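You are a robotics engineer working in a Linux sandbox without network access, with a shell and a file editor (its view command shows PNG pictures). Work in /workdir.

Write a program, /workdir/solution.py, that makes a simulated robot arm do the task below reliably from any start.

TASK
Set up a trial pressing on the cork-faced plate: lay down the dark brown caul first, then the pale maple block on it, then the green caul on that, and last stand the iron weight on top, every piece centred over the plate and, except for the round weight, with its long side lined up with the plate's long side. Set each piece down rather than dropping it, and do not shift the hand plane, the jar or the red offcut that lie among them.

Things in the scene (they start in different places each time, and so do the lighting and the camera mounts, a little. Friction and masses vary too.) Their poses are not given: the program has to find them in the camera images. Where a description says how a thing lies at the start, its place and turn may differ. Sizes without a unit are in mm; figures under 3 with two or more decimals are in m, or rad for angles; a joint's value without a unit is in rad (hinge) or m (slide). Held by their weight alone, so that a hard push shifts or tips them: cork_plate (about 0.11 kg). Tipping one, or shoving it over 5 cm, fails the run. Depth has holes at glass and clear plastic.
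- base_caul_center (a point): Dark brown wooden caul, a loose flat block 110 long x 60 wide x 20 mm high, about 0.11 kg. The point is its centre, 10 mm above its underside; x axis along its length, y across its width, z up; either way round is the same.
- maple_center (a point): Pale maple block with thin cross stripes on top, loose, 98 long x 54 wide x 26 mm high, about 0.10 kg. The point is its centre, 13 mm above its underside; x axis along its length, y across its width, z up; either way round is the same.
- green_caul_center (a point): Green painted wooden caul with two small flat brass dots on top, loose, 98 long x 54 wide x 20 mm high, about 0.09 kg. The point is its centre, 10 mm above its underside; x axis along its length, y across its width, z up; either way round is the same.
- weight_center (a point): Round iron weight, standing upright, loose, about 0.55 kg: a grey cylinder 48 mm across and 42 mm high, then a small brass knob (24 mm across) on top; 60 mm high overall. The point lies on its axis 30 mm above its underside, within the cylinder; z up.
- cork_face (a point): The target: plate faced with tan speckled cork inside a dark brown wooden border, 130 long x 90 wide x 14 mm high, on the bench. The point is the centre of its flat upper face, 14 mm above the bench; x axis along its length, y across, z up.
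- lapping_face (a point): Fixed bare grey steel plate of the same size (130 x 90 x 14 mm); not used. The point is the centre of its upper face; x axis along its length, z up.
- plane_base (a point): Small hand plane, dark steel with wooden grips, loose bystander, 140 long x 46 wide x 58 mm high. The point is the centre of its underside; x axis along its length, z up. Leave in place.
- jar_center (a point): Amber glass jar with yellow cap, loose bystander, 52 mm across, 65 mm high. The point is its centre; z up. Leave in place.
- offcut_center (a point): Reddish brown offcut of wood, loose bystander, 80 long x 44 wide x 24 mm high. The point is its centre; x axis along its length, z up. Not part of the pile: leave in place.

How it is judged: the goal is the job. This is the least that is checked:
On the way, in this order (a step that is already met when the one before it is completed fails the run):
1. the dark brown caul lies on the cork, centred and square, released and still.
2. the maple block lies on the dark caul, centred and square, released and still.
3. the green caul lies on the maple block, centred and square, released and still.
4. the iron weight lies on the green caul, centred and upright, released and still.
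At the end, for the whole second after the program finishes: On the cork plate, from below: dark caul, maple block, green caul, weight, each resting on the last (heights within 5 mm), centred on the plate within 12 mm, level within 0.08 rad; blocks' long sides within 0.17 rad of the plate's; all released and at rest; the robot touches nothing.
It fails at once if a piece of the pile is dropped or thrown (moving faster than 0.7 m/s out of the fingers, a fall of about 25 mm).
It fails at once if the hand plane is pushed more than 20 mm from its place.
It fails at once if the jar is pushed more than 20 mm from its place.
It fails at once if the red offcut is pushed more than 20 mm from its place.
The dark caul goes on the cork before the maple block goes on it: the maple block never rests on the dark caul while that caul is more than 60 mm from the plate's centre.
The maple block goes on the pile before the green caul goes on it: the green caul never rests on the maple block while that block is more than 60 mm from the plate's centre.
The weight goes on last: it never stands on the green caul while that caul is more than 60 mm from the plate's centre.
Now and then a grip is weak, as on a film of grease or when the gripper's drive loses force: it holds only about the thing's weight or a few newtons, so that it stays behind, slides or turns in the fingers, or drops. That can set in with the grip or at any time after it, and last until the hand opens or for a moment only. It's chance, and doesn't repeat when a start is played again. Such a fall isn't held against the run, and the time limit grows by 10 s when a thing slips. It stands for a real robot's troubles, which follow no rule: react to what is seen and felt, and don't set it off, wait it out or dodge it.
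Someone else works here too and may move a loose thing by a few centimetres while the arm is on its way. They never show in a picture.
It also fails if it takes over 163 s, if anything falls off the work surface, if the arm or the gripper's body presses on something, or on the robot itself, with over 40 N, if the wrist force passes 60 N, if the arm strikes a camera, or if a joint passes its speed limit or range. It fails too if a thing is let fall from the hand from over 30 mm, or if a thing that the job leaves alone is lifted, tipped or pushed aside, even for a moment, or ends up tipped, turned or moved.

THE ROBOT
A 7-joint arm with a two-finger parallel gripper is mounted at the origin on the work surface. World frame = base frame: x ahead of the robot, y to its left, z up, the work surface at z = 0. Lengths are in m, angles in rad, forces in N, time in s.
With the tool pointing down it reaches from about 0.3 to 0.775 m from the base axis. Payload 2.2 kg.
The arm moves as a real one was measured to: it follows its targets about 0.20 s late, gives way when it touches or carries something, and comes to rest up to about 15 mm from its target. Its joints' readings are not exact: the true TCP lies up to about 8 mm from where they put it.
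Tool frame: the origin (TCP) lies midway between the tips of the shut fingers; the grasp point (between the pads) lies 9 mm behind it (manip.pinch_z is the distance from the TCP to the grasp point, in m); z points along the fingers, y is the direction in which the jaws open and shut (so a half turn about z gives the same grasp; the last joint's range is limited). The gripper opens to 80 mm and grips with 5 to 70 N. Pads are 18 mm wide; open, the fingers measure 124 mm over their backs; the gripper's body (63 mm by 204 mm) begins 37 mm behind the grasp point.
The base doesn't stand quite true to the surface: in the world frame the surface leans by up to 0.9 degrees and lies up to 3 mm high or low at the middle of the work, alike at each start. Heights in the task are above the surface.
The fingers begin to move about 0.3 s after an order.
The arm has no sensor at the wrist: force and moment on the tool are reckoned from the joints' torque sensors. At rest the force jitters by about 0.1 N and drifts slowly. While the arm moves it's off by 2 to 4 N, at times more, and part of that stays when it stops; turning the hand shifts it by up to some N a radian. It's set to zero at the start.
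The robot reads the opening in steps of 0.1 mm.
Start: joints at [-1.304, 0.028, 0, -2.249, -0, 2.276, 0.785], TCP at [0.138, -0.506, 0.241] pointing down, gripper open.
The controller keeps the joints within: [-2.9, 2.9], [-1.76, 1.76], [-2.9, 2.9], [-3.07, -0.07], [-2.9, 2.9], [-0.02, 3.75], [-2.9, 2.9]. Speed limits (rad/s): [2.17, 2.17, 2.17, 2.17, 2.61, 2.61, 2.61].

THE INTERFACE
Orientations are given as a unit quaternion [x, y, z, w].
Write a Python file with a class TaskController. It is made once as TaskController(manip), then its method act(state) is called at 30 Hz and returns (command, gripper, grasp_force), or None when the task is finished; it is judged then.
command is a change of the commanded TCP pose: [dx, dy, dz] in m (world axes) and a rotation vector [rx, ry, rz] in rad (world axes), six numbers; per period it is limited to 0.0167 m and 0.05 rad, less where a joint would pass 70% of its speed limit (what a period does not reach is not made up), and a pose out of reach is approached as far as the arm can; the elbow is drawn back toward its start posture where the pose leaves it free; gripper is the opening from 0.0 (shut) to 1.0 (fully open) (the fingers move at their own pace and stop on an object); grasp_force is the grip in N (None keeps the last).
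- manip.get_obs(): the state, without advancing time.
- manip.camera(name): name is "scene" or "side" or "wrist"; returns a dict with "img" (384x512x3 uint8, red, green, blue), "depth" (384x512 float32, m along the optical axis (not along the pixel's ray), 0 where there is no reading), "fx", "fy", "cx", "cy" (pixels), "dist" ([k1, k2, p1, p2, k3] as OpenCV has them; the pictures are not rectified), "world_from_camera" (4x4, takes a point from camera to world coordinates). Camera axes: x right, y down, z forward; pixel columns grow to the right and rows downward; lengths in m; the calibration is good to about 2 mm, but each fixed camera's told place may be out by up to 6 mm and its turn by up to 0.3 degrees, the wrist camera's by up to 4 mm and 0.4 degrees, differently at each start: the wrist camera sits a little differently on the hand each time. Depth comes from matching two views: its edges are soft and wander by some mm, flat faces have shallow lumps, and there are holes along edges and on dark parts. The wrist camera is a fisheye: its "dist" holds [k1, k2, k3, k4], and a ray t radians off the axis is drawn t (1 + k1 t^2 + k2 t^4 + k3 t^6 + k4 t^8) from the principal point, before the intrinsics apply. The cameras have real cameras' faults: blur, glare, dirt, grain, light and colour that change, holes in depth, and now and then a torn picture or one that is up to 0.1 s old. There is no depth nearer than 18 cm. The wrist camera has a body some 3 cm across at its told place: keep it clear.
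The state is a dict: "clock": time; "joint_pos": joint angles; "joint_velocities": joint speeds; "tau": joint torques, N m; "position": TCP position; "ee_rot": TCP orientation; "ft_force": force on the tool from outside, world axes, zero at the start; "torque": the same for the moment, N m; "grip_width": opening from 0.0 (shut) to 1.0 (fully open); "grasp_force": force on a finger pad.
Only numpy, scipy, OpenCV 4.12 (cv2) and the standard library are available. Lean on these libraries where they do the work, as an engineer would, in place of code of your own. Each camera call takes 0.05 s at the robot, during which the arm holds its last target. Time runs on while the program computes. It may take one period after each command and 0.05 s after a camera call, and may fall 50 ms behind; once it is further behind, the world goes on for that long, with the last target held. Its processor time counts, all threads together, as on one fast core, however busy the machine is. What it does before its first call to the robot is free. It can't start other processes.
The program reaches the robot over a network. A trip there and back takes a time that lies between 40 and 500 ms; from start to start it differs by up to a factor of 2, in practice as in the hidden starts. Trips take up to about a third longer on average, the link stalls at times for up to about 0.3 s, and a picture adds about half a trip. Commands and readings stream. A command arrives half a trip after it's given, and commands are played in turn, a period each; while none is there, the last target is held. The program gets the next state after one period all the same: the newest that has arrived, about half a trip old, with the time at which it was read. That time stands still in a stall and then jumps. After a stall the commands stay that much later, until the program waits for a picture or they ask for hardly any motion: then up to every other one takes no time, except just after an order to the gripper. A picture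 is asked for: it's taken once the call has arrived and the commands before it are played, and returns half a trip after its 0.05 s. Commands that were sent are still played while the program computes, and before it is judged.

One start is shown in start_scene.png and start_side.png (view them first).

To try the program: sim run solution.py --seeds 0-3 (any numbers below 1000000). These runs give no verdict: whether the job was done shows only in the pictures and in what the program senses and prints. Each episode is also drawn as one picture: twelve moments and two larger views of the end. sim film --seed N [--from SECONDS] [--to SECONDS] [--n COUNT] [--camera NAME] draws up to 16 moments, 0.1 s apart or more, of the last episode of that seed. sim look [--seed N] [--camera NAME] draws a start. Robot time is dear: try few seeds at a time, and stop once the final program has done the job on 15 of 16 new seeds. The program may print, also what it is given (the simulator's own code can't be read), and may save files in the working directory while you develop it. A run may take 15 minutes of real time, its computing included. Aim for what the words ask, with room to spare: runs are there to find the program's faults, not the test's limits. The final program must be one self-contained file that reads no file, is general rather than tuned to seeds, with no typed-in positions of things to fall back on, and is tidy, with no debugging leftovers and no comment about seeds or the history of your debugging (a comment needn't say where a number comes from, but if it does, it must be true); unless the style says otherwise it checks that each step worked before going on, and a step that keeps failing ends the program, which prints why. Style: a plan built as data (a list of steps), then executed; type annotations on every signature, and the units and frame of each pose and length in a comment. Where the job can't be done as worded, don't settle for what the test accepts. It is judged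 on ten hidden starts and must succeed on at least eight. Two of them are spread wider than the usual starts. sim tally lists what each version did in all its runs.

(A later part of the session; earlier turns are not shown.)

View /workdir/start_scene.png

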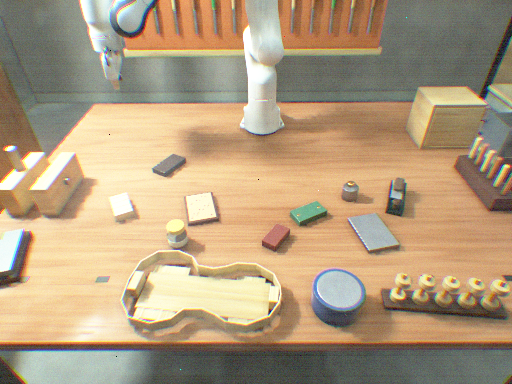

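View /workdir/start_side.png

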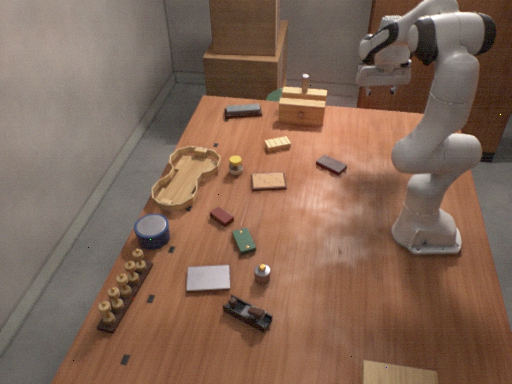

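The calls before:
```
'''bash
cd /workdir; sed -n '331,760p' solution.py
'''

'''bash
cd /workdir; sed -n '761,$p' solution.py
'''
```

```text
        bench = self._find_bench(camera.apply((rays[coarse] * frame["depth"][coarse][..., None])[valid[coarse]]))
        level = tilt_of(bench).inv()
        height = float(above(bench, tcp))
        self.floor = float(tcp[2] - height)  # m, world z of the bench under the hand
        self.eye = level.apply(camera.p - tcp) + [tcp[0], tcp[1], height]  # m, bench frame
        self.rays = rays @ (level * camera.r).as_matrix().T.astype(np.float32)

        gap, nearest = ndimage.distance_transform_edt(~valid, return_indices=True)
        self.shadow = stereo_shadow(frame)
        # Holes are filled from their rim, but only small ones are trusted.
        self.known = (gap < 2.5) & ~self.shadow
        self.guessed = (gap < 12) & ~self.shadow
        heights = cv2.medianBlur((self.eye[2] + self.rays[..., 2] * frame["depth"])[tuple(nearest)]
                                 .astype(np.float32), 3)
        depth = (heights - np.float32(self.eye[2])) / self.rays[..., 2]
        self.points = self.eye.astype(np.float32) + self.rays * depth[..., None]  # m, bench frame
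        self.heights = heights  # m, bench frame
        self.pixel_size = np.maximum(depth, 0.1) / np.float32(frame["fx"])  # m

    @staticmethod
    def _find_bench(points: Array) -> Array:
        """The bench's plane among points (m, world frame)."""
        points = points[np.abs(points[:, 2]) < 0.035]
        if len(points) < 300:
            raise StepFailed("the wrist camera does not see the bench")
        plane = fit_plane(points)
        for allowance in (0.004, 0.002, 0.002, 0.002, 0.002, 0.002):
            rise = above(plane, points)
            plane = fit_plane(points[(rise < allowance) & (rise > -4 * allowance)])
        return plane

    def _face(self, plane: Array, seed: Array, knob: float = 0.0) -> Face | None:
        """The face in the plane (bench frame) that overlaps the seed pixels, with a knob (m) on it."""
        x, y, width, height = cv2.boundingRect(seed.astype(np.uint8))
        box = np.s_[max(y - 60, 0):y + height + 60, max(x - 60, 0):x + width + 60]
        rise = above(plane, self.points[box])
        below, beyond = rise < -self.STEP, rise > self.STEP + knob
        labels = ndimage.label(despeckle(~below & ~beyond & self.guessed[box]))[0]
        mask = np.isin(labels, labels[seed[box]]) & (labels > 0) & self.known[box]
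        if mask.sum() < 100:
            return None
        drop = grow(below & self.known[box], 1) | np.roll(self.shadow[box], 1, axis=1)
        rim = mask & drop & ~grow(beyond, 2)
        rays = self.rays[box][mask]
        hits = self.eye + rays * (-above(plane, self.eye) / (rays @ [-plane[0], -plane[1], 1.0]))[:, None]
        frame = Pose(hits.mean(axis=0), tilt_of(plane))
        xy = frame.inv().apply(hits)[:, :2]
        return Face(frame, xy, self.image[box][mask].astype(float), xy[rim[mask]])

    @cached_property
    def _smooth(self) -> Array:
        return cv2.GaussianBlur(self.heights, (0, 0), 1.2)

    def _flat_faces(self) -> Iterator[Face]:
        """Every raised face about the size of a block or a plate, level or leaning."""
        slope = np.hypot(*np.gradient(self._smooth)) / self.pixel_size
        labels, count = ndimage.label(despeckle((slope < 0.9) & (self.heights > 0.008) & self.known))
        areas = np.bincount(labels.ravel(), self.pixel_size.ravel() ** 2, count + 1)  # m^2
        for label in np.flatnonzero((areas > 0.001) & (areas < 0.016)):
            seed = labels == label
            plane = fit_plane(self.points[seed])
            if np.hypot(*plane[:2]) < 0.06:
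                plane = np.array([0.0, 0.0, np.median(self.heights[seed])])
            if label > 0 and (face := self._face(plane, seed)):
                yield face

    def _flat_things(self) -> Iterator[Sighting]:
        for face in self._flat_faces():
            top = face.plane.p[2]
            if abs(top - PLATE.height) < 0.003:
                if (fit := face.fit(PLATE, 4)) and (corkness := face.corkness(fit[0])) > 0.15:
                    yield Sighting(PLATE, fit[0], self.floor, corkness)
                continue
            # The maple block and the green caul share an outline; glare can hide the colour.
            lies_flat = top < 0.029 and face.plane.r.magnitude() < 1e-6
            green = top < (MAPLE.height + GREEN_CAUL.height) / 2 if lies_flat else face.greenness() > 0.015
            fits = [Sighting(shape, fit[0], self.floor, fit[1])
                    for shape in (DARK_CAUL, GREEN_CAUL if green else MAPLE) if (fit := face.fit(shape, 3))]
            if fits:
                yield max(fits, key=lambda sighting: sighting.merit)

    def _weights(self) -> Iterator[Sighting]:
        """Round shoulders of the weight's size with a knob standing on them."""
        summits = (self._smooth > WEIGHT.height + 0.008) & (self._smooth < 0.16) & self.known
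        summits &= self._smooth > cv2.dilate(self._smooth, np.ones((31, 31), np.uint8)) - 0.005
        labels, count = ndimage.label(summits)
        areas = np.bincount(labels.ravel(), self.pixel_size.ravel() ** 2, count + 1)  # m^2
        for label in np.flatnonzero((areas > 0.00005) & (areas < 0.0008)):
            knob = self.points[labels == label]
            shoulder = float(np.percentile(knob[:, 2], 75)) - WEIGHT.knob
            radius = np.linalg.norm(self.points[..., :2] - knob[:, :2].mean(axis=0), axis=-1)
            ring = (np.abs(radius - 0.018) < 0.003) & self.known
            if label == 0 or ring.sum() < 20 or abs(np.median(self.heights[ring]) - shoulder) > 0.006:
                continue
            face = self._face(np.array([0.0, 0.0, shoulder]), ring, WEIGHT.knob)
            if face and (fit := face.fit(WEIGHT, 3)):
                yield Sighting(WEIGHT, fit[0], self.floor, fit[1])

    def _toppled_weights(self) -> Iterator[Sighting]:
        """Humps that fit the weight lying on its side on the bench."""
        radius, half = WEIGHT.width / 2, WEIGHT.height / 2
        labels, count = ndimage.label(despeckle((np.abs(self.heights - 0.045) < 0.007) & self.known))
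        areas = np.bincount(labels.ravel(), self.pixel_size.ravel() ** 2, count + 1)  # m^2
        for label in np.flatnonzero((areas > 0.0009) & (areas < 0.0024)):
            middle = self.points[labels == label].mean(axis=0)[:2]
            near = np.linalg.norm(self.points[..., :2] - middle, axis=-1) < 0.042
            points = self.points[near & self.known & (self.heights > radius + 0.006)][::3].astype(float)

            def lying(guess: Array) -> Pose:
                """The piece frame for a cylinder centred at x, y (m) with its knob toward a heading (rad)."""
                rotation = Rotation.from_euler("ZY", [guess[2] + np.pi, -np.pi / 2])
                return Pose(np.array([*guess[:2], radius]) + rotation.apply([0.0, 0.0, half]), rotation)

            def misfit(guess: Array) -> Array:
                local = lying(guess).inv().apply(points)
                outside, along = WEIGHT.distance(local[:, :2]), local[:, 2]
                return np.minimum(np.maximum(outside, np.abs(along + half) - half),
                                  np.maximum(outside + radius / 2, np.abs(along) - WEIGHT.knob))

            start = min(([*middle, heading] for heading in np.radians(np.arange(0, 360, 15))),
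                        key=lambda guess: np.minimum(np.abs(misfit(guess)), 0.004).sum())
            guess = optimize.least_squares(misfit, start, loss="cauchy", f_scale=0.0015,
                                           x_scale=[1, 1, 20], max_nfev=20).x
            fits = np.abs(misfit(guess)) < 0.0025
            on_knob = lying(guess).inv().apply(points[fits])[:, 2] > 0.005
            if fits.mean() > 0.85 and on_knob.mean() > 0.03:
                yield Sighting(WEIGHT, lying(guess), self.floor, 0.3 * fits.mean())

    @cached_property
    def things(self) -> dict[Shape, Sighting]:
        """The surest sighting of each piece, and of the bare cork plate, that is wholly in view."""
        weights = list(self._weights()) or list(self._toppled_weights())
        found = sorted([*self._flat_things(), *weights], key=lambda sighting: sighting.merit)
        return {sighting.shape: sighting for sighting in found}

    def plate_near(self, pose: Pose) -> Sighting | None:
        """The plate, bare or under a pile, whose last known pose (bench frame) is given."""
        inside = PLATE.distance(pose.inv().apply(self.points)[..., :2]) < 0
        seed = inside & (np.abs(self.heights - PLATE.height) < 0.003) & self.known
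        if seed.sum() < 100:
            return None
        face = self._face(np.array([0.0, 0.0, np.median(self.heights[seed])]), seed)
        fit = face.fit(PLATE, 2) if face else None
        return Sighting(PLATE, fit[0], self.floor, fit[1]) if fit else None


class HeightMap:
    """Heights (m, bench frame) of all that stands on the bench, as last seen."""

    CELL = 0.003  # m
    CORNER = np.array([0.0, -0.75])  # m, bench x and y of the first cell
    SIZE = (330, 500)

    def __init__(self, cells: Array | None = None) -> None:
        self.cells = np.zeros(self.SIZE, np.float32) if cells is None else cells

    def _index(self, points: Array) -> tuple[Array, Array]:
        index = np.clip(np.round((points[..., :2] - self.CORNER) / self.CELL).astype(int), 0,
                        np.subtract(self.SIZE, 1))
        return index[..., 0], index[..., 1]

    def update(self, view: View) -> None:
        points = view.points[view.known]
        points = points[(points[:, 2] > -0.01) & (np.hypot(points[:, 0], points[:, 1]) > 0.2)]
        seen = np.full(self.SIZE, -1.0, np.float32)
        np.maximum.at(seen, self._index(points), points[:, 2])
        self.cells = np.where(seen > -1, np.where(seen > 0.006, seen, 0), self.cells)

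    def without(self, thing: Sighting) -> HeightMap:
        """The map with a thing, and the blur about its edge, taken away."""
        places = np.dstack([*np.indices(self.SIZE) * self.CELL, np.zeros(self.SIZE)])
        places += [*self.CORNER, thing.pose.p[2]]
        shape, local = thing.shape, thing.pose.inv().apply(places)
        inside = shape.distance(local[..., :2]) < 0.007
        if thing.toppled:
            inside &= (local[..., 2] > -shape.height - 0.007) & (local[..., 2] < shape.knob + 0.007)
        underside = thing.pose.p[2] - shape.height
        underside = underside if underside > 0.006 else 0.0
        cells = np.where(inside, np.minimum(self.cells, np.float32(underside)), self.cells)
        return HeightMap(cells * despeckle(cells > 0))

    def widened(self, margin: float) -> HeightMap:
        """The map with everything grown sideways by margin (m)."""
        size = 2 * round(margin / self.CELL) + 1
        return HeightMap(cv2.dilate(self.cells, cv2.getStructuringElement(cv2.MORPH_ELLIPSE, (size, size))))

    def under(self, points: Array) -> Array:
        """Heights (m) below points (m, bench frame)."""
        return self.cells[self._index(points)]

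    def headroom(self, points: Array) -> float:
        """Least height (m) of points (m, bench frame) above what lies below them."""
        return float(np.min(points[:, 2] - self.under(points)))


# ---------------------------------------------------------------- planning grasps and routes

def finger_points(opening: float) -> Array:
    """Points (m, tool frame) on the fingers at an opening (m)."""
    pad = opening / 2
    finger = np.vstack([box_points((-0.009, pad, -0.018), (0.009, pad + FINGERTIP, 0.0)),
                        box_points((-0.010, pad, -0.046), (0.010, pad + 0.023, -0.018))])
    return np.vstack([finger, finger * [1, -1, 1]])


def body_points(camera: Array) -> Array:
    """Points (m, tool frame) on the gripper's body and on the camera at its place (m, tool frame)."""
    return np.vstack([box_points((-0.032, -0.102, -0.09), (0.032, 0.102, -0.046)),
                      box_points(tuple(camera - 0.02), tuple(camera + 0.02))])


@dataclass(frozen=True)
class Grasp:
    """A way to hold a piece."""

    tool: Pose  # in the piece frame
    opening: float  # m, before gripping and after letting go
    cost: float  # 0 for a central, upright, deep grip with the jaws well open


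PLAY_COSTS = {0.020: 0.0, 0.013: 0.8, 0.008: 4.0}  # by how much (m) wider than the piece the jaws open


def grasps_of(shape: Shape) -> list[Grasp]:
    """The ways to hold a piece, best first. Off-centre and slanting ones avoid tall neighbours."""
    slants = [(0.0, 0.0)]  # rad, lean and roll
    if shape.round:
        headings, shifts, bites = np.radians(np.arange(0, 360, 15)), [0.0], (0.020, 0.015)
    else:
        headings, shifts, bites = (0.0, np.pi), np.linspace(-1, 1, 9) * (shape.length / 2 - 0.014), (0.013, 0.009)
        slants += [(lean, 0.0) for lean in (-0.35, 0.35, -0.65, 0.65, -0.85, 0.85)]
        slants += [(0.0, roll) for roll in (-0.11, 0.11, -0.18, 0.18)]
    grasps = []
    for heading, shift, (lean, roll), bite, play in itertools.product(headings, shifts, slants, bites, PLAY_COSTS):
        # bite (m) is how far the higher finger reaches down the side; a leaning one is lowest at a corner.
        depth = bite - 0.005 * abs(np.sin(lean)) + abs(roll) * shape.width / 2
        tip = about_z(heading).apply([shift + 0.009 * np.sin(lean), 0.0, -depth])
        cost = 50 * abs(shift) + (2 + 2 * abs(lean)) * abs(lean) + 25 * abs(roll) + 1.0 * (bite < bites[0]) + PLAY_COSTS[play]
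        grasps.append(Grasp(Pose(tip, hand_down(heading, lean, roll)), shape.width + play, cost))
    return sorted(grasps, key=lambda grasp: grasp.cost)


def righting_grasps() -> list[Grasp]:
    """The ways to hold the toppled weight, slanting over its knob, so that it can be stood up."""
    grasps = []
    for slant, side, play in itertools.product((0.8, 0.65, 0.95, 1.1), (1, -1), PLAY_COSTS):
        rotation = hand_down(np.pi * (side < 0), -side * slant)
        tip = rotation.apply([0.0, 0.0, 0.008]) - [0.0, 0.0, WEIGHT.height / 2]
        grasps.append(Grasp(Pose(tip, rotation), WEIGHT.width + play, 4 * abs(slant - 0.8) + PLAY_COSTS[play]))
    return sorted(grasps, key=lambda grasp: grasp.cost)


GRASPS = {shape: grasps_of(shape) for shape in PILE}
# Room about the hand (m sideways, m below) and the cost of having no more than that.
CLEARANCES = ((0.012, 0.005, 0.0), (0.009, 0.005, 0.7), (0.006, 0.004, 2.0), (0.003, 0.003, 6.0),
              (0.0, 0.002, 12.0))


def choose_grasp(thing: Sighting, goal: Pose, obstacles: HeightMap, body: Array) -> tuple[Grasp, Pose]:
    """The grasp with most room at both ends, and the goal (bench frame) turned the way to use."""
    maps = [obstacles.widened(sideways) for sideways, _, _ in CLEARANCES]
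    grasps = righting_grasps() if thing.toppled else GRASPS[thing.shape]
    fingers = {opening: finger_points(opening) for opening in {grasp.opening for grasp in grasps}}

    def cost_at(tool: Pose, opening: float) -> float:
        hull = tool.apply(body)
        if hull[:, 2].min() < 0.015:
            return np.inf
        points = np.vstack([tool.apply(fingers[opening]), hull - [0, 0, 0.002]])
        room = next((cost for heights, (_, below, cost) in zip(maps, CLEARANCES)
                     if heights.headroom(points) > below), np.inf)
        return room + awkwardness(tool) if room < np.inf else np.inf

    turns = np.arange(8) * np.pi / 4 if thing.shape.round else (0.0, np.pi)
    goals = [goal * Pose(np.zeros(3), about_z(turn)) for turn in turns]
    best_cost, best = np.inf, None
    for grasp in grasps:
        if grasp.cost >= best_cost:
            break
        pick_cost = grasp.cost + cost_at(thing.pose * grasp.tool, grasp.opening)
        for turned in goals if pick_cost < best_cost else ():
            cost = pick_cost + cost_at(turned * grasp.tool, grasp.opening)
            if cost < best_cost:
                best_cost, best = cost, (grasp, turned)
    if best is None:
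        raise NoRoom(f"there is no room for the hand at the {thing.shape.name}")
    return best


def choose_push(thing: Sighting, goal: Pose, obstacles: HeightMap, body: Array) -> tuple[Pose, Array]:
    """A lengthwise push that frees a hemmed-in block: the shut hand's start and travel (m, bench frame)."""
    shape, approach = thing.shape, 0.009  # m, gap between the fingers and the block at the start
    near, wide = obstacles.widened(0.006), obstacles.widened(0.012)
    hand = np.vstack([body, finger_points(0.0)])
    block = thing.pose.apply(shape.box())
    for distance, way, side in itertools.product((0.04, 0.06, 0.085), (1, -1), (1, -1)):
        start = thing.pose * Pose(np.array([-way * (shape.length / 2 + FINGERTIP + approach), 0.0, -0.012]),
                                  hand_down(side * np.pi / 2))
        along = thing.pose.r.apply([way, 0.0, 0.0])
        if awkwardness(start) == np.inf or any(
                near.headroom(start.apply(hand) + along * (step + approach * (step > 0))) < 0.004
                or wide.under(block + along * step).max() > 0 for step in np.linspace(0, distance, 6)):
            continue
        with contextlib.suppress(NoRoom):
            choose_grasp(replace(thing, pose=Pose(thing.pose.p + along * (distance - 0.008), thing.pose.r)),
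                         goal, obstacles, body)
            return start, along * (distance + approach)
    raise NoRoom(f"there is no room for the hand at the {shape.name}, nor to push it free")


def carry_route(start: Pose, goal: Pose, load: Array, hand: Array, obstacles: HeightMap, gap: float) -> Array:
    """TCP points (m, bench frame) from above start to above goal, low and round things if it can be.

    load and hand are points (m, tool frame) on the piece and the hand; they stay gap (m) clear.
    """
    share = np.linspace(0, 1, 33)
    rotations = turn_between(start, goal, share).as_matrix().transpose(0, 2, 1)
    load, hand = load @ rotations, hand @ rotations
    heights = obstacles.widened(0.018)
    line = start.p + np.outer(share, goal.p - start.p)
    sideways = np.cross([0, 0, 1], goal.p - start.p)
    span = np.linalg.norm(sideways)

    def cost(path: Array) -> float:
        radius = np.hypot(path[:, 0], path[:, 1])
        if radius.min() < min(0.33, *radius[[0, -1]]) or radius.max() > max(0.72, *radius[[0, -1]]):
            return np.inf
        beneath = heights.under(path[:, None] + load).max(axis=1)
        return float(np.linalg.norm(np.diff(path, axis=0), axis=1) @ (1 + 80 * beneath[1:]))

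    bows = [np.sin(np.pi * share ** skew) * size for skew in (1, 0.7, 1.5) for size in np.linspace(-0.18, 0.18, 13)]
    path = min([line] + [line + np.outer(bow, sideways / span) for bow in bows if span > 0.1], key=cost)
    points = np.concatenate([load, hand], axis=1)
    needed = (heights.under(path[:, None] + points) - points[..., 2]).max(axis=1) + gap
    needed[[0, -1]] = np.maximum(needed[[0, -1]], [start.p[2] + gap, goal.p[2] + gap])
    along = np.r_[0, np.cumsum(np.linalg.norm(np.diff(path[:, :2], axis=0), axis=1))]
    ramps = needed - 0.7 * np.maximum(np.abs(along[:, None] - along) - 0.015, 0)
    return np.c_[path[:, :2], ramps.max(axis=1)]


# ---------------------------------------------------------------- moving

class Arm:
    """Motions as routines. Goals are tool poses in the bench frame."""

    def __init__(self, state: dict[str, Any]) -> None:
        self.state = state
        self.floor = 0.0  # m, world z of the bench near the hand
        self.opening = FULL_OPENING  # m, ordered
        self.grip_force = GRIP_FORCE
        self.held_width: float | None = None  # m, watched while a piece is carried
        self._target = self.world_pose  # as commanded, world frame
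        self._sent: deque[tuple[float, Array]] = deque(maxlen=60)

    @property
    def world_pose(self) -> Pose:
        return Pose(np.array(self.state["position"]), Rotation.from_quat(self.state["ee_rot"]))

    @property
    def pose(self) -> Pose:
        """The tool as read, in the bench frame."""
        return self.world_pose.raised(-self.floor)

    @property
    def width(self) -> float:
        """The jaws' opening (m) as read."""
        return self.state["grip_width"] * FULL_OPENING

    @property
    def lift(self) -> float:
        """Upward force (N) on the tool."""
        return float(self.state["ft_force"][2])

    def _send(self, change: Array) -> Routine[None]:
        """One period's change of pose (m and rad, world axes)."""
        self._target = Pose(self._target.p + change[:3], Rotation.from_rotvec(change[3:]) * self._target.r)
        self._sent.append((self.state["clock"], change))
        yield change, self.opening / FULL_OPENING, self.grip_force
        if self.held_width is not None and abs(self.width - self.held_width) > 0.004:
            self.held_width = None
            raise GripLost("the piece slipped in the fingers")

    def _under_way(self) -> Array:
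        """The change of pose (m and rad) that is ordered but does not show in the readings yet."""
        return sum((change for clock, change in self._sent if clock > self.state["clock"] - LAG), np.zeros(6))

    def _error(self, goal: Pose) -> Array:
        pose = self.pose
        return np.r_[goal.p - pose.p, (goal.r * pose.r.inv()).as_rotvec()]

    def _correction(self, goal: Pose, speed: float) -> Array:
        """One period's feedback toward the goal at no more than speed (m/s)."""
        limit = PERIOD * np.repeat([speed, 0.4], 3)
        return np.clip(np.repeat([0.25, 0.08], 3) * (self._error(goal) - self._under_way()), -limit, limit)

    def wait(self, seconds: float) -> Routine[None]:
        for _ in range(round(seconds / PERIOD)):
            yield from self._send(np.zeros(6))

    def come_to_rest(self) -> Routine[None]:
        """Wait until the arm has caught up with its orders and stands still."""
        places: deque[Array] = deque(maxlen=5)
        for _ in range(round(2.0 / PERIOD)):
            yield from self._send(np.zeros(6))
            places.append(self.pose.p)
            if len(places) == 5 and not self._under_way().any() and np.ptp(places, axis=0).max() < 0.0008:
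                break
        self._trust_readings()

    def _trust_readings(self) -> None:
        """At rest: where a joint's limit has cut orders short, take the pose as read for the target."""
        miss = self._error(self._target.raised(-self.floor))
        if np.linalg.norm(miss[:3]) > 0.02 or np.linalg.norm(miss[3:]) > 0.12:
            self._target = self.world_pose

    def move(self, goal: Pose, speed: float, via: Array | None = None) -> Routine[None]:
        """Order a smooth move with a peak speed (m/s), through points via (m, bench frame)."""
        start = self._target.raised(-self.floor)
        path = np.vstack([start.p, *([] if via is None else via), goal.p])
        along = np.r_[0, np.cumsum(np.linalg.norm(np.diff(path, axis=0), axis=1) + 1e-9)]
        slant = np.linalg.norm(goal.r.apply([0.0, 0.0, 1.0]) - start.r.apply([0.0, 0.0, 1.0]))
        angle = max(abs(goal.twist - start.twist), (goal.r * start.r.inv()).magnitude(), 3 * slant)
        seconds = max(1.5 * along[-1] / speed, 1.5 * angle / TURN_SPEED, np.sqrt(6 * along[-1] / 1.2), 0.2)
        time = np.linspace(0, 1, int(seconds / PERIOD) + 2)
        share = time ** 2 * (3 - 2 * time)
        points = np.column_stack([np.interp(share * along[-1], along, axis) for axis in path.T])
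        rotations = turn_between(start, goal, np.interp(share * along[-1], along, np.linspace(0, 1, len(path))))
        for change in np.c_[np.diff(points, axis=0), (rotations[1:] * rotations[:-1].inv()).as_rotvec()]:
            yield from self._send(change)
```

```text
    def rise_to(self, height: float, speed: float) -> Routine[None]:
        """Go straight up to a TCP height (m, bench frame) unless already there."""
        start = self._target.raised(-self.floor)
        if height > start.p[2]:
            yield from self.move(start.raised(height - start.p[2]), speed)

    def descend(self, goal: Pose, gate: float) -> Routine[None]:
        """Go down to the goal against joint friction, below gate (m, bench) only when in line."""
        free = self.lift
        for _ in range(round(4.5 / PERIOD)):
            error, under_way = self._error(goal), self._under_way()
            aside = np.hypot(*error[:2])
            if aside < 0.003 and error[2] > -0.002:
                return
            if self.lift - free > BUMP_FORCE:
                raise StepFailed("the hand met something on its way down")
            change = self._correction(goal, DESCENT_SPEED)
            waiting = aside > 0.004 and gate - 0.008 < self.pose.p[2] + under_way[2] < gate
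            change[2] = 0.0 if waiting else PERIOD * np.clip((error[2] - under_way[2]) / 0.3, -DESCENT_SPEED, 0.0)
            yield from self._send(change)

    def lower_to_touch(self, goal: Pose, free: float, firm: float, lowest: float) -> Routine[None]:
        """Go down the goal's vertical until something carries the load, then ease off.

        free (N) is the lift in the air. Near the goal a light touch is enough; above it the lift
        must rise by firm (N). The TCP goes no lower than lowest (m, bench frame).
        """
        for _ in range(round(10.0 / PERIOD)):
            height = self.pose.p[2] - goal.p[2]
            if self.lift - free > (TOUCH_FORCE if height < 0.003 else firm) or self.pose.p[2] < lowest:
                break
            change = self._correction(goal, DESCENT_SPEED)
            change[2] = -PERIOD * np.interp(height, [0.006, 0.03], [TOUCH_SPEED, DESCENT_SPEED])
            yield from self._send(change)
        for change in [(np.array([0, 0, 0.002, 0, 0, 0]) - self._under_way()) / 3] * 3:
            yield from self._send(change)

    def line_up(self, goal: Pose) -> Routine[None]:
        """Let the arm catch up with a move to the goal, then bring it onto the goal's vertical."""
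        yield from self.wait(LAG)
        miss = self._error(goal)
        if np.linalg.norm(miss[:3]) > 0.03 or np.linalg.norm(miss[3:]) > 0.15:
            yield from self.come_to_rest()
            yield from self.move(goal, CARRY_SPEED / 2)
            yield from self.wait(LAG)
        for _ in range(round(1.5 / PERIOD)):
            if np.hypot(*self._error(goal)[:2]) < 0.004:
                return
            yield from self._send(self._correction(goal, DESCENT_SPEED) * [1, 1, 0, 1, 1, 1])

    def set_jaws(self, opening: float) -> Routine[None]:
        """Order an opening (m) and wait until the fingers have stopped."""
        self.held_width, self.opening = None, opening
        yield from self.wait(0.5)
        widths: deque[float] = deque(maxlen=5)
        for _ in range(round(2.0 / PERIOD)):
            yield from self._send(np.zeros(6))
            widths.append(self.width)
            arrived = abs(self.width - opening) < 0.002 or (opening == 0 and self.state["grasp_force"] > 0.5)
            if len(widths) == 5 and np.ptp(widths) < 0.0003 and arrived:
                break
        self._trust_readings()


# ---------------------------------------------------------------- the job

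@dataclass(frozen=True)
class Step:
    """One entry of the plan: an action of Job, which raises StepFailed unless it has worked."""

    name: str
    action: Callable[..., Routine[None]]
    arguments: tuple[Any, ...] = ()
    go_back: int = 0  # how many steps earlier to resume after a failure


@dataclass(frozen=True)
class Placement:
    """How far a piece is from its place in the pile."""

    offset: float  # m, sideways from the plate's centre
    rise: float  # m, above its proper height
    turn: float  # rad, from the plate's long side
    tilt: float  # rad, from level

    @staticmethod
    def of(thing: Sighting, plate: Pose) -> Placement:
        """plate is in the bench frame."""
        pose = plate.inv() * thing.pose
        return Placement(float(np.hypot(*pose.p[:2])), thing.pose.p[2] - pile_height(thing.shape),
                         0.0 if thing.shape.round else wrap(pose.heading, np.pi),
                         float(np.arccos(min(pose.r.as_matrix()[2, 2], 1.0))))

    def within(self, share: float) -> bool:
        """Whether every error is within a share of its tolerance."""
        return (self.offset < share * CENTRE_TOLERANCE and abs(self.rise) < share * HEIGHT_TOLERANCE
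                and max(abs(self.turn), self.tilt) < share * ANGLE_TOLERANCE)

    def __str__(self) -> str:
        return (f"{1000 * self.offset:.1f} mm off centre, {1000 * self.rise:+.1f} mm off in height, "
                f"{self.turn:+.2f} rad off square and {self.tilt:.2f} rad off level")


class Job:
    """What is known of the bench, and the actions the plan is made of."""

    def __init__(self, manip: Any, arm: Arm) -> None:
        self.manip, self.arm = manip, arm
        frame = manip.camera("wrist")
        self.rays = pixel_rays(frame)
        self.mount = arm.world_pose.inv() * self._camera_pose(frame)  # camera in the tool frame
        self.mount_error = np.zeros(3)  # m, tool frame, true less told place of the camera
        self.body = body_points(self.mount.p)
        self.map = HeightMap()
        self.mapped: dict[Shape, Sighting] = {}  # where the map has each piece
        self.seen: dict[Shape, Sighting] = {}
        self.aim = np.zeros(2)  # m, bench x and y, where to aim from the plate's centre to hit it
        self.just_placed: Shape | None = None

    @staticmethod
    def _camera_pose(frame: dict[str, Any]) -> Pose:
        """The camera's told pose in the world frame."""
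        matrix = np.asarray(frame["world_from_camera"])
        return Pose(matrix[:3, 3], Rotation.from_matrix(matrix[:3, :3]))

    def _snap(self) -> Routine[View]:
        frame = self.manip.camera("wrist")
        camera = self._camera_pose(frame)
        tool = camera * self.mount.inv()
        view = View(frame, self.rays, Pose(camera.p + tool.r.apply(self.mount_error), camera.r), tool.p)
        if view.eye[2] > LOOK_HEIGHT - 0.02:  # from lower down the tall things give no depth
            self._update_map(view)
        yield from self.arm.wait(PERIOD)
        return view

    def _update_map(self, view: View) -> None:
        """Enter a view, first wiping the pieces it shows elsewhere, whose old places it may not show."""
        for piece in (piece for piece in PILE if piece in view.things):
            old, self.mapped[piece] = self.mapped.get(piece), view.things[piece]
            if old and np.linalg.norm(old.pose.p - view.things[piece].pose.p) > 0.004:
                self.map = self.map.without(old)
        self.map.update(view)

    def _look_at(self, target: Array, heading: float, height: float = LOOK_HEIGHT) -> Routine[None]:
        """Picture a target (m, bench frame) from a height (m) above it, with a heading (rad)."""
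        def leaning(slant: float) -> Pose:
            rotation = hand_down(heading, LOOK_LEAN - slant)
            camera = target + about_z(heading).apply([height * np.tan(slant), 0.0, height])
            return Pose(camera - rotation.apply(self.mount.p), rotation)

        # Straight down where the arm can reach that, else as little aslant (rad) as will do.
        goal = min(map(leaning, (0.0, 0.1, -0.1, 0.2, 0.3)), key=lambda pose: round(overreach(pose), 2))
        hand = np.vstack([self.body, finger_points(FULL_OPENING)])
        goal = goal.raised(max(0.025 - self.map.widened(0.015).headroom(goal.apply(hand)), 0.0))
        if self.arm.pose.p[2] < min(goal.p[2] - 0.02, 0.15):
            yield from self.arm.rise_to(max(self.arm.pose.p[2] + 0.07, 0.13), TRAVEL_SPEED)
        self.arm.opening = FULL_OPENING
        yield from self.arm.move(goal, TRAVEL_SPEED)
        yield from self.arm.come_to_rest()

    def _measure(self, find: Callable[[View], Sighting | None]) -> Routine[tuple[Sighting, View] | None]:
        """Take pictures until two agree on where a thing is."""
        earlier: list[Sighting] = []
        for attempt in range(5):
            view = yield from self._snap()
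            sighting = find(view)
            if sighting is None:
                if attempt > 0 and not earlier:
                    break
                continue
            for other in earlier:
                if np.linalg.norm(other.pose.p - sighting.pose.p) < 0.003:
                    sighting = replace(sighting, pose=Pose((other.pose.p + sighting.pose.p) / 2, sighting.pose.r))
                    self.seen[sighting.shape] = sighting
                    self.arm.floor = view.floor
                    return sighting, view
            earlier.append(sighting)
        return None

    def survey(self, wanted: tuple[Shape, ...]) -> Routine[None]:
        """Sweep the bench from above until every wanted thing has been seen."""
        found: dict[Shape, Sighting] = {}
        for count, (x, y) in enumerate(SURVEY_SWEEP + SURVEY_EDGES, 1):
            yield from self._look_at(np.array([x, y, 0.0]), 0.0, SURVEY_HEIGHT)
            view = yield from self._snap()
            for shape, sighting in view.things.items():
                if shape in wanted and (shape not in found or sighting.merit > found[shape].merit):
                    found[shape] = sighting
            if len(found) == len(wanted) and (count >= len(SURVEY_SWEEP) or len(wanted) == 1):
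                break
        self.seen.update(found)
        if missing := [shape.name for shape in wanted if shape not in found]:
            raise StepFailed(f"cannot find the {', '.join(missing)}")

    def _measure_plate(self) -> Routine[tuple[Sighting, View]]:
        result = yield from self._measure(lambda view: view.plate_near(self.seen[PLATE].pose))
        if result is None:
            raise StepFailed("cannot make out the cork plate's edges")
        return result

    def calibrate(self) -> Routine[None]:
        """Find the camera's sideways error on the hand by measuring the plate from opposite headings."""
        places = []
        for turn in (EASY_TWIST - np.pi / 2, EASY_TWIST + np.pi / 2):
            yield from self._look_at(self.seen[PLATE].pose.p, self.seen[PLATE].pose.bearing + turn)
            plate, _ = yield from self._measure_plate()
            places.append(plate.pose.p)
        shift = (places[0] - places[1]) / 2 * [1, 1, 0]
        if np.linalg.norm(shift) > 0.008:
            raise StepFailed("the plate moved between the two looks")
        self.mount_error += self.arm.pose.r.inv().apply(shift)
        self.seen[PLATE] = replace(plate, pose=Pose(plate.pose.p + shift, plate.pose.r))

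    def _locate(self, piece: Shape) -> Routine[Sighting]:
        """Measure a piece from close above, searching for it if it is not where it was."""
        for _ in range(2):
            pose = self.seen[piece].pose
            yield from self._look_at(pose.p, pose.bearing if piece.round else heading_along(pose))
            if result := (yield from self._measure(lambda view: view.things.get(piece))):
                return result[0]
            yield from self.survey((piece,))
        raise StepFailed(f"cannot measure the {piece.name} from close by")

    def _confirm(self, thing: Sighting, heading: float, insist: bool) -> Routine[Sighting | None]:
        """Look once more, from as low as possible with a heading (rad); None if the thing has moved.

        A thing that cannot be made out from there counts as moved only if insist is set.
        """
        piece = thing.shape
        top = thing.pose.raised(piece.width / 2 if thing.toppled else 0.0)
        yield from self._look_at(top.p, heading, LAST_LOOK_HEIGHT)
        latest = (yield from self._snap()).things.get(piece) or (yield from self._snap()).things.get(piece)
        if latest is None:
            return None if insist else thing
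        self.seen[piece] = latest
        turn = 0.0 if piece.round else wrap(latest.pose.heading - thing.pose.heading, np.pi)
        if np.linalg.norm(latest.pose.p - thing.pose.p) > 0.006 or abs(turn) > 0.06:
            return None
        self.arm.floor = latest.floor
        return replace(latest, pose=Pose(latest.pose.p, about_z(turn) * thing.pose.r))

    def _approach(self, tool: Pose, opening: float) -> Routine[None]:
        """Come straight down to a tool pose (bench frame) with the jaws at an opening (m)."""
        arm = self.arm
        arm.opening, arm.grip_force = opening, GRIP_FORCE
        yield from arm.move(tool.raised(max(arm.pose.p[2] - tool.p[2] - 0.01, 0.06)), CARRY_SPEED)
        yield from arm.move(tool.raised(0.055), CARRY_SPEED)
        yield from arm.descend(tool, gate=tool.p[2] + 0.028)
        if np.linalg.norm(arm.pose.p - tool.p) > 0.006:
            raise StepFailed("the hand did not get to its place")

    def _push_free(self, thing: Sighting, goal: Pose) -> Routine[None]:
        """Slide a block along the bench to where it can be gripped and taken to goal (bench frame)."""
        start, travel = choose_push(thing, goal, self.map.without(thing), self.body)
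        print(f"The {thing.shape.name} is hemmed in; pushing it free.")
        yield from self._look_at(thing.pose.p, start.heading, LAST_LOOK_HEIGHT)
        yield from self._approach(start, 0.0)
        yield from self.arm.move(Pose(start.p + travel, start.r), DESCENT_SPEED)
        yield from self.arm.move(Pose(start.p + 0.8 * travel, start.r), DESCENT_SPEED)
        self.seen[thing.shape] = replace(thing, pose=Pose(thing.pose.p + travel, thing.pose.r))

    def _pick(self, thing: Sighting, grasp: Grasp) -> Routine[Pose]:
        """Close the fingers on a thing; returns the tool's pose in the piece frame."""
        arm, shape = self.arm, thing.shape
        yield from self._approach(thing.pose * grasp.tool, grasp.opening)
        yield from arm.set_jaws(0.0)
        if abs(arm.width - shape.width) > 0.004:
            width = arm.width
            yield from arm.set_jaws(grasp.opening)
            raise StepFailed(f"the fingers closed to {1000 * width:.0f} mm, not on the {shape.name}")
        arm.held_width = arm.width
        # The pads centre and square the piece; along them it stays where it was.
        offset = (arm.pose.inv() * thing.pose).p * [1, 0, 1]
        return Pose(offset, grasp.tool.r.inv()).inv()

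    def _set_down(self, goal: Pose, opening: float) -> Routine[None]:
        """Lower the held piece toward a tool pose (bench frame) until it rests, then open (m)."""
        arm = self.arm
        free = arm.lift
        yield from arm.lower_to_touch(goal, free, BUMP_FORCE, lowest=0.0)
        if arm.pose.p[2] > goal.p[2] + 0.008:  # it has slid or turned in the fingers
            arm.grip_force = LIGHT_GRIP_FORCE
            yield from arm.wait(0.5)
            yield from arm.lower_to_touch(goal, free, 1.5 * BUMP_FORCE, lowest=goal.p[2] + 0.003)
        yield from arm.set_jaws(opening)

    def _carry(self, thing: Sighting, tool: Pose, goal: Pose, opening: float) -> Routine[None]:
        """Take the thing, held at tool (piece frame), to goal (bench frame) and open (m) there."""
        arm, piece = self.arm, thing.shape
        load = tool.inv().apply(piece.box())
        hand = np.vstack([self.body, finger_points(piece.width)])
        down = goal * tool
        self.map = self.map.without(thing)
        self.mapped.pop(piece, None)
        route = carry_route(arm.pose, down, load, hand, self.map, gap=0.035 if piece.round else 0.03)
        try:
            yield from arm.rise_to(route[0, 2], CARRY_SPEED / 2)
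            arm.floor = self.seen[PLATE].floor
            over = Pose(route[-1], down.r)
            yield from arm.move(over, CARRY_SPEED, via=route[1:-1])
            yield from arm.line_up(over)
            yield from self._set_down(down, opening)
        except GripLost:
            lost = arm.pose * tool.inv()
            self.seen[piece] = replace(thing, pose=Pose(np.array([*lost.p[:2], piece.height]), lost.r))
            yield from arm.come_to_rest()
            yield from arm.set_jaws(0.0)
            if arm.width > 0.005:  # still hanging in the fingers
                yield from arm.lower_to_touch(arm.pose.raised(-arm.pose.p[2]), arm.lift, BUMP_FORCE, lowest=0.003)
                yield from arm.set_jaws(opening)
            raise
        self.seen[piece] = replace(thing, pose=goal)
        self.just_placed = piece

    def place(self, piece: Shape) -> Routine[None]:
        """Take a piece from where it lies and set it down on the pile."""
        plate = self.seen[PLATE].pose
        goal = Pose(np.array([*plate.p[:2] + self.aim, pile_height(piece)]), plate.r)
        for attempt in range(3):
            thing = yield from self._locate(piece)
            if Placement.of(thing, plate).within(0.7):
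                return
            try:
                grasp, turned = choose_grasp(thing, goal, self.map.without(thing), self.body)
            except NoRoom:
                if piece.round or thing.pose.p[2] > piece.height + HEIGHT_TOLERANCE:
                    raise
                yield from self._push_free(thing, goal)
                continue
            if thing := (yield from self._confirm(thing, (thing.pose * grasp.tool).heading, attempt == 0)):
                tool = yield from self._pick(thing, grasp)
                return (yield from self._carry(thing, tool, turned, grasp.opening))
            print(f"The {piece.name} is not where it was; measuring it again.")
        raise StepFailed(f"cannot confirm where the {piece.name} is")

    def check(self, top: Shape) -> Routine[None]:
        """Measure the plate, and fail unless the piece that should be on top by now lies well."""
        plate = self.seen[PLATE].pose
        heading = heading_along(plate)
        # Toward one end, so that the pile cannot hide both, and with the two views astride the pile.
        aside = about_z(heading).apply([0.025, STEREO_BASE / 3, 0.0])
        yield from self._look_at(np.array([*plate.p[:2], pile_height(top)]) + aside, heading)
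        base, view = yield from self._measure_plate()
        if top is PLATE:
            return
        things = view.things if top in view.things else (yield from self._snap()).things
        self.seen.update({piece: things[piece] for piece in PILE if piece in things})
        for later in PILE[PILE.index(top) + 1:]:
            if later in things and things[later].pose.p[2] > pile_height(top) + later.height / 2 \
                    and Placement.of(things[later], base.pose).offset < 0.06:
                return  # covered by a piece whose own step comes next
        if top not in things:
            raise StepFailed(f"the {top.name} is not on the pile")
        placement = Placement.of(things[top], base.pose)
        if top is self.just_placed and placement.offset < 0.01:  # the arm's small misses repeat
            self.aim -= 0.6 * (things[top].pose.p - base.pose.p)[:2]
        self.just_placed = None
        if not placement.within(1.0):
            raise StepFailed(f"the {top.name} is {placement}")
        print(f"The {top.name} is {placement}.")


# A failure goes back to the check of the layer below, since a slip may have upset that too.
PLAN = [
    Step("find the plate and the pieces", Job.survey, ((PLATE, *PILE),)),
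    Step("calibrate the wrist camera on the plate", Job.calibrate, go_back=1),
    Step("measure the plate", Job.check, (PLATE,)),
    Step("place the dark caul", Job.place, (DARK_CAUL,), go_back=1),
    Step("check the dark caul", Job.check, (DARK_CAUL,), go_back=2),
    Step("place the maple block", Job.place, (MAPLE,), go_back=1),
    Step("check the maple block", Job.check, (MAPLE,), go_back=2),
    Step("place the green caul", Job.place, (GREEN_CAUL,), go_back=1),
    Step("check the green caul", Job.check, (GREEN_CAUL,), go_back=2),
    Step("place the iron weight", Job.place, (WEIGHT,), go_back=1),
    Step("check the iron weight", Job.check, (WEIGHT,), go_back=2),
]


class TaskController:
    """Executes PLAN, one command per period."""

    def __init__(self, manip: Any) -> None:
        self.manip = manip
        self.arm: Arm | None = None
        self.commands: Iterator[Command] = iter(())

    def act(self, state: dict[str, Any]) -> Command | None:
        if self.arm is None:
            self.arm = Arm(state)
            self.commands = self._execute(PLAN, Job(self.manip, self.arm))
        self.arm.state = state
        return next(self.commands, None)

    @staticmethod
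    def _execute(plan: list[Step], job: Job) -> Routine[None]:
        failures: Counter[str] = Counter()
        index = 0
        while index < len(plan):
            step = plan[index]
            try:
                yield from step.action(job, *step.arguments)
                index += 1
            except StepFailed as reason:
                failures[step.name] += 1
                print(f"{job.arm.state['clock']:.1f} s: could not {step.name}: {reason}")
                if failures[step.name] == MAX_FAILURES:
                    print(f"Giving up: failed {MAX_FAILURES} times to {step.name}.")
                    return
                index -= step.go_back
        print(f"{job.arm.state['clock']:.1f} s: the pressing is set up.")
```

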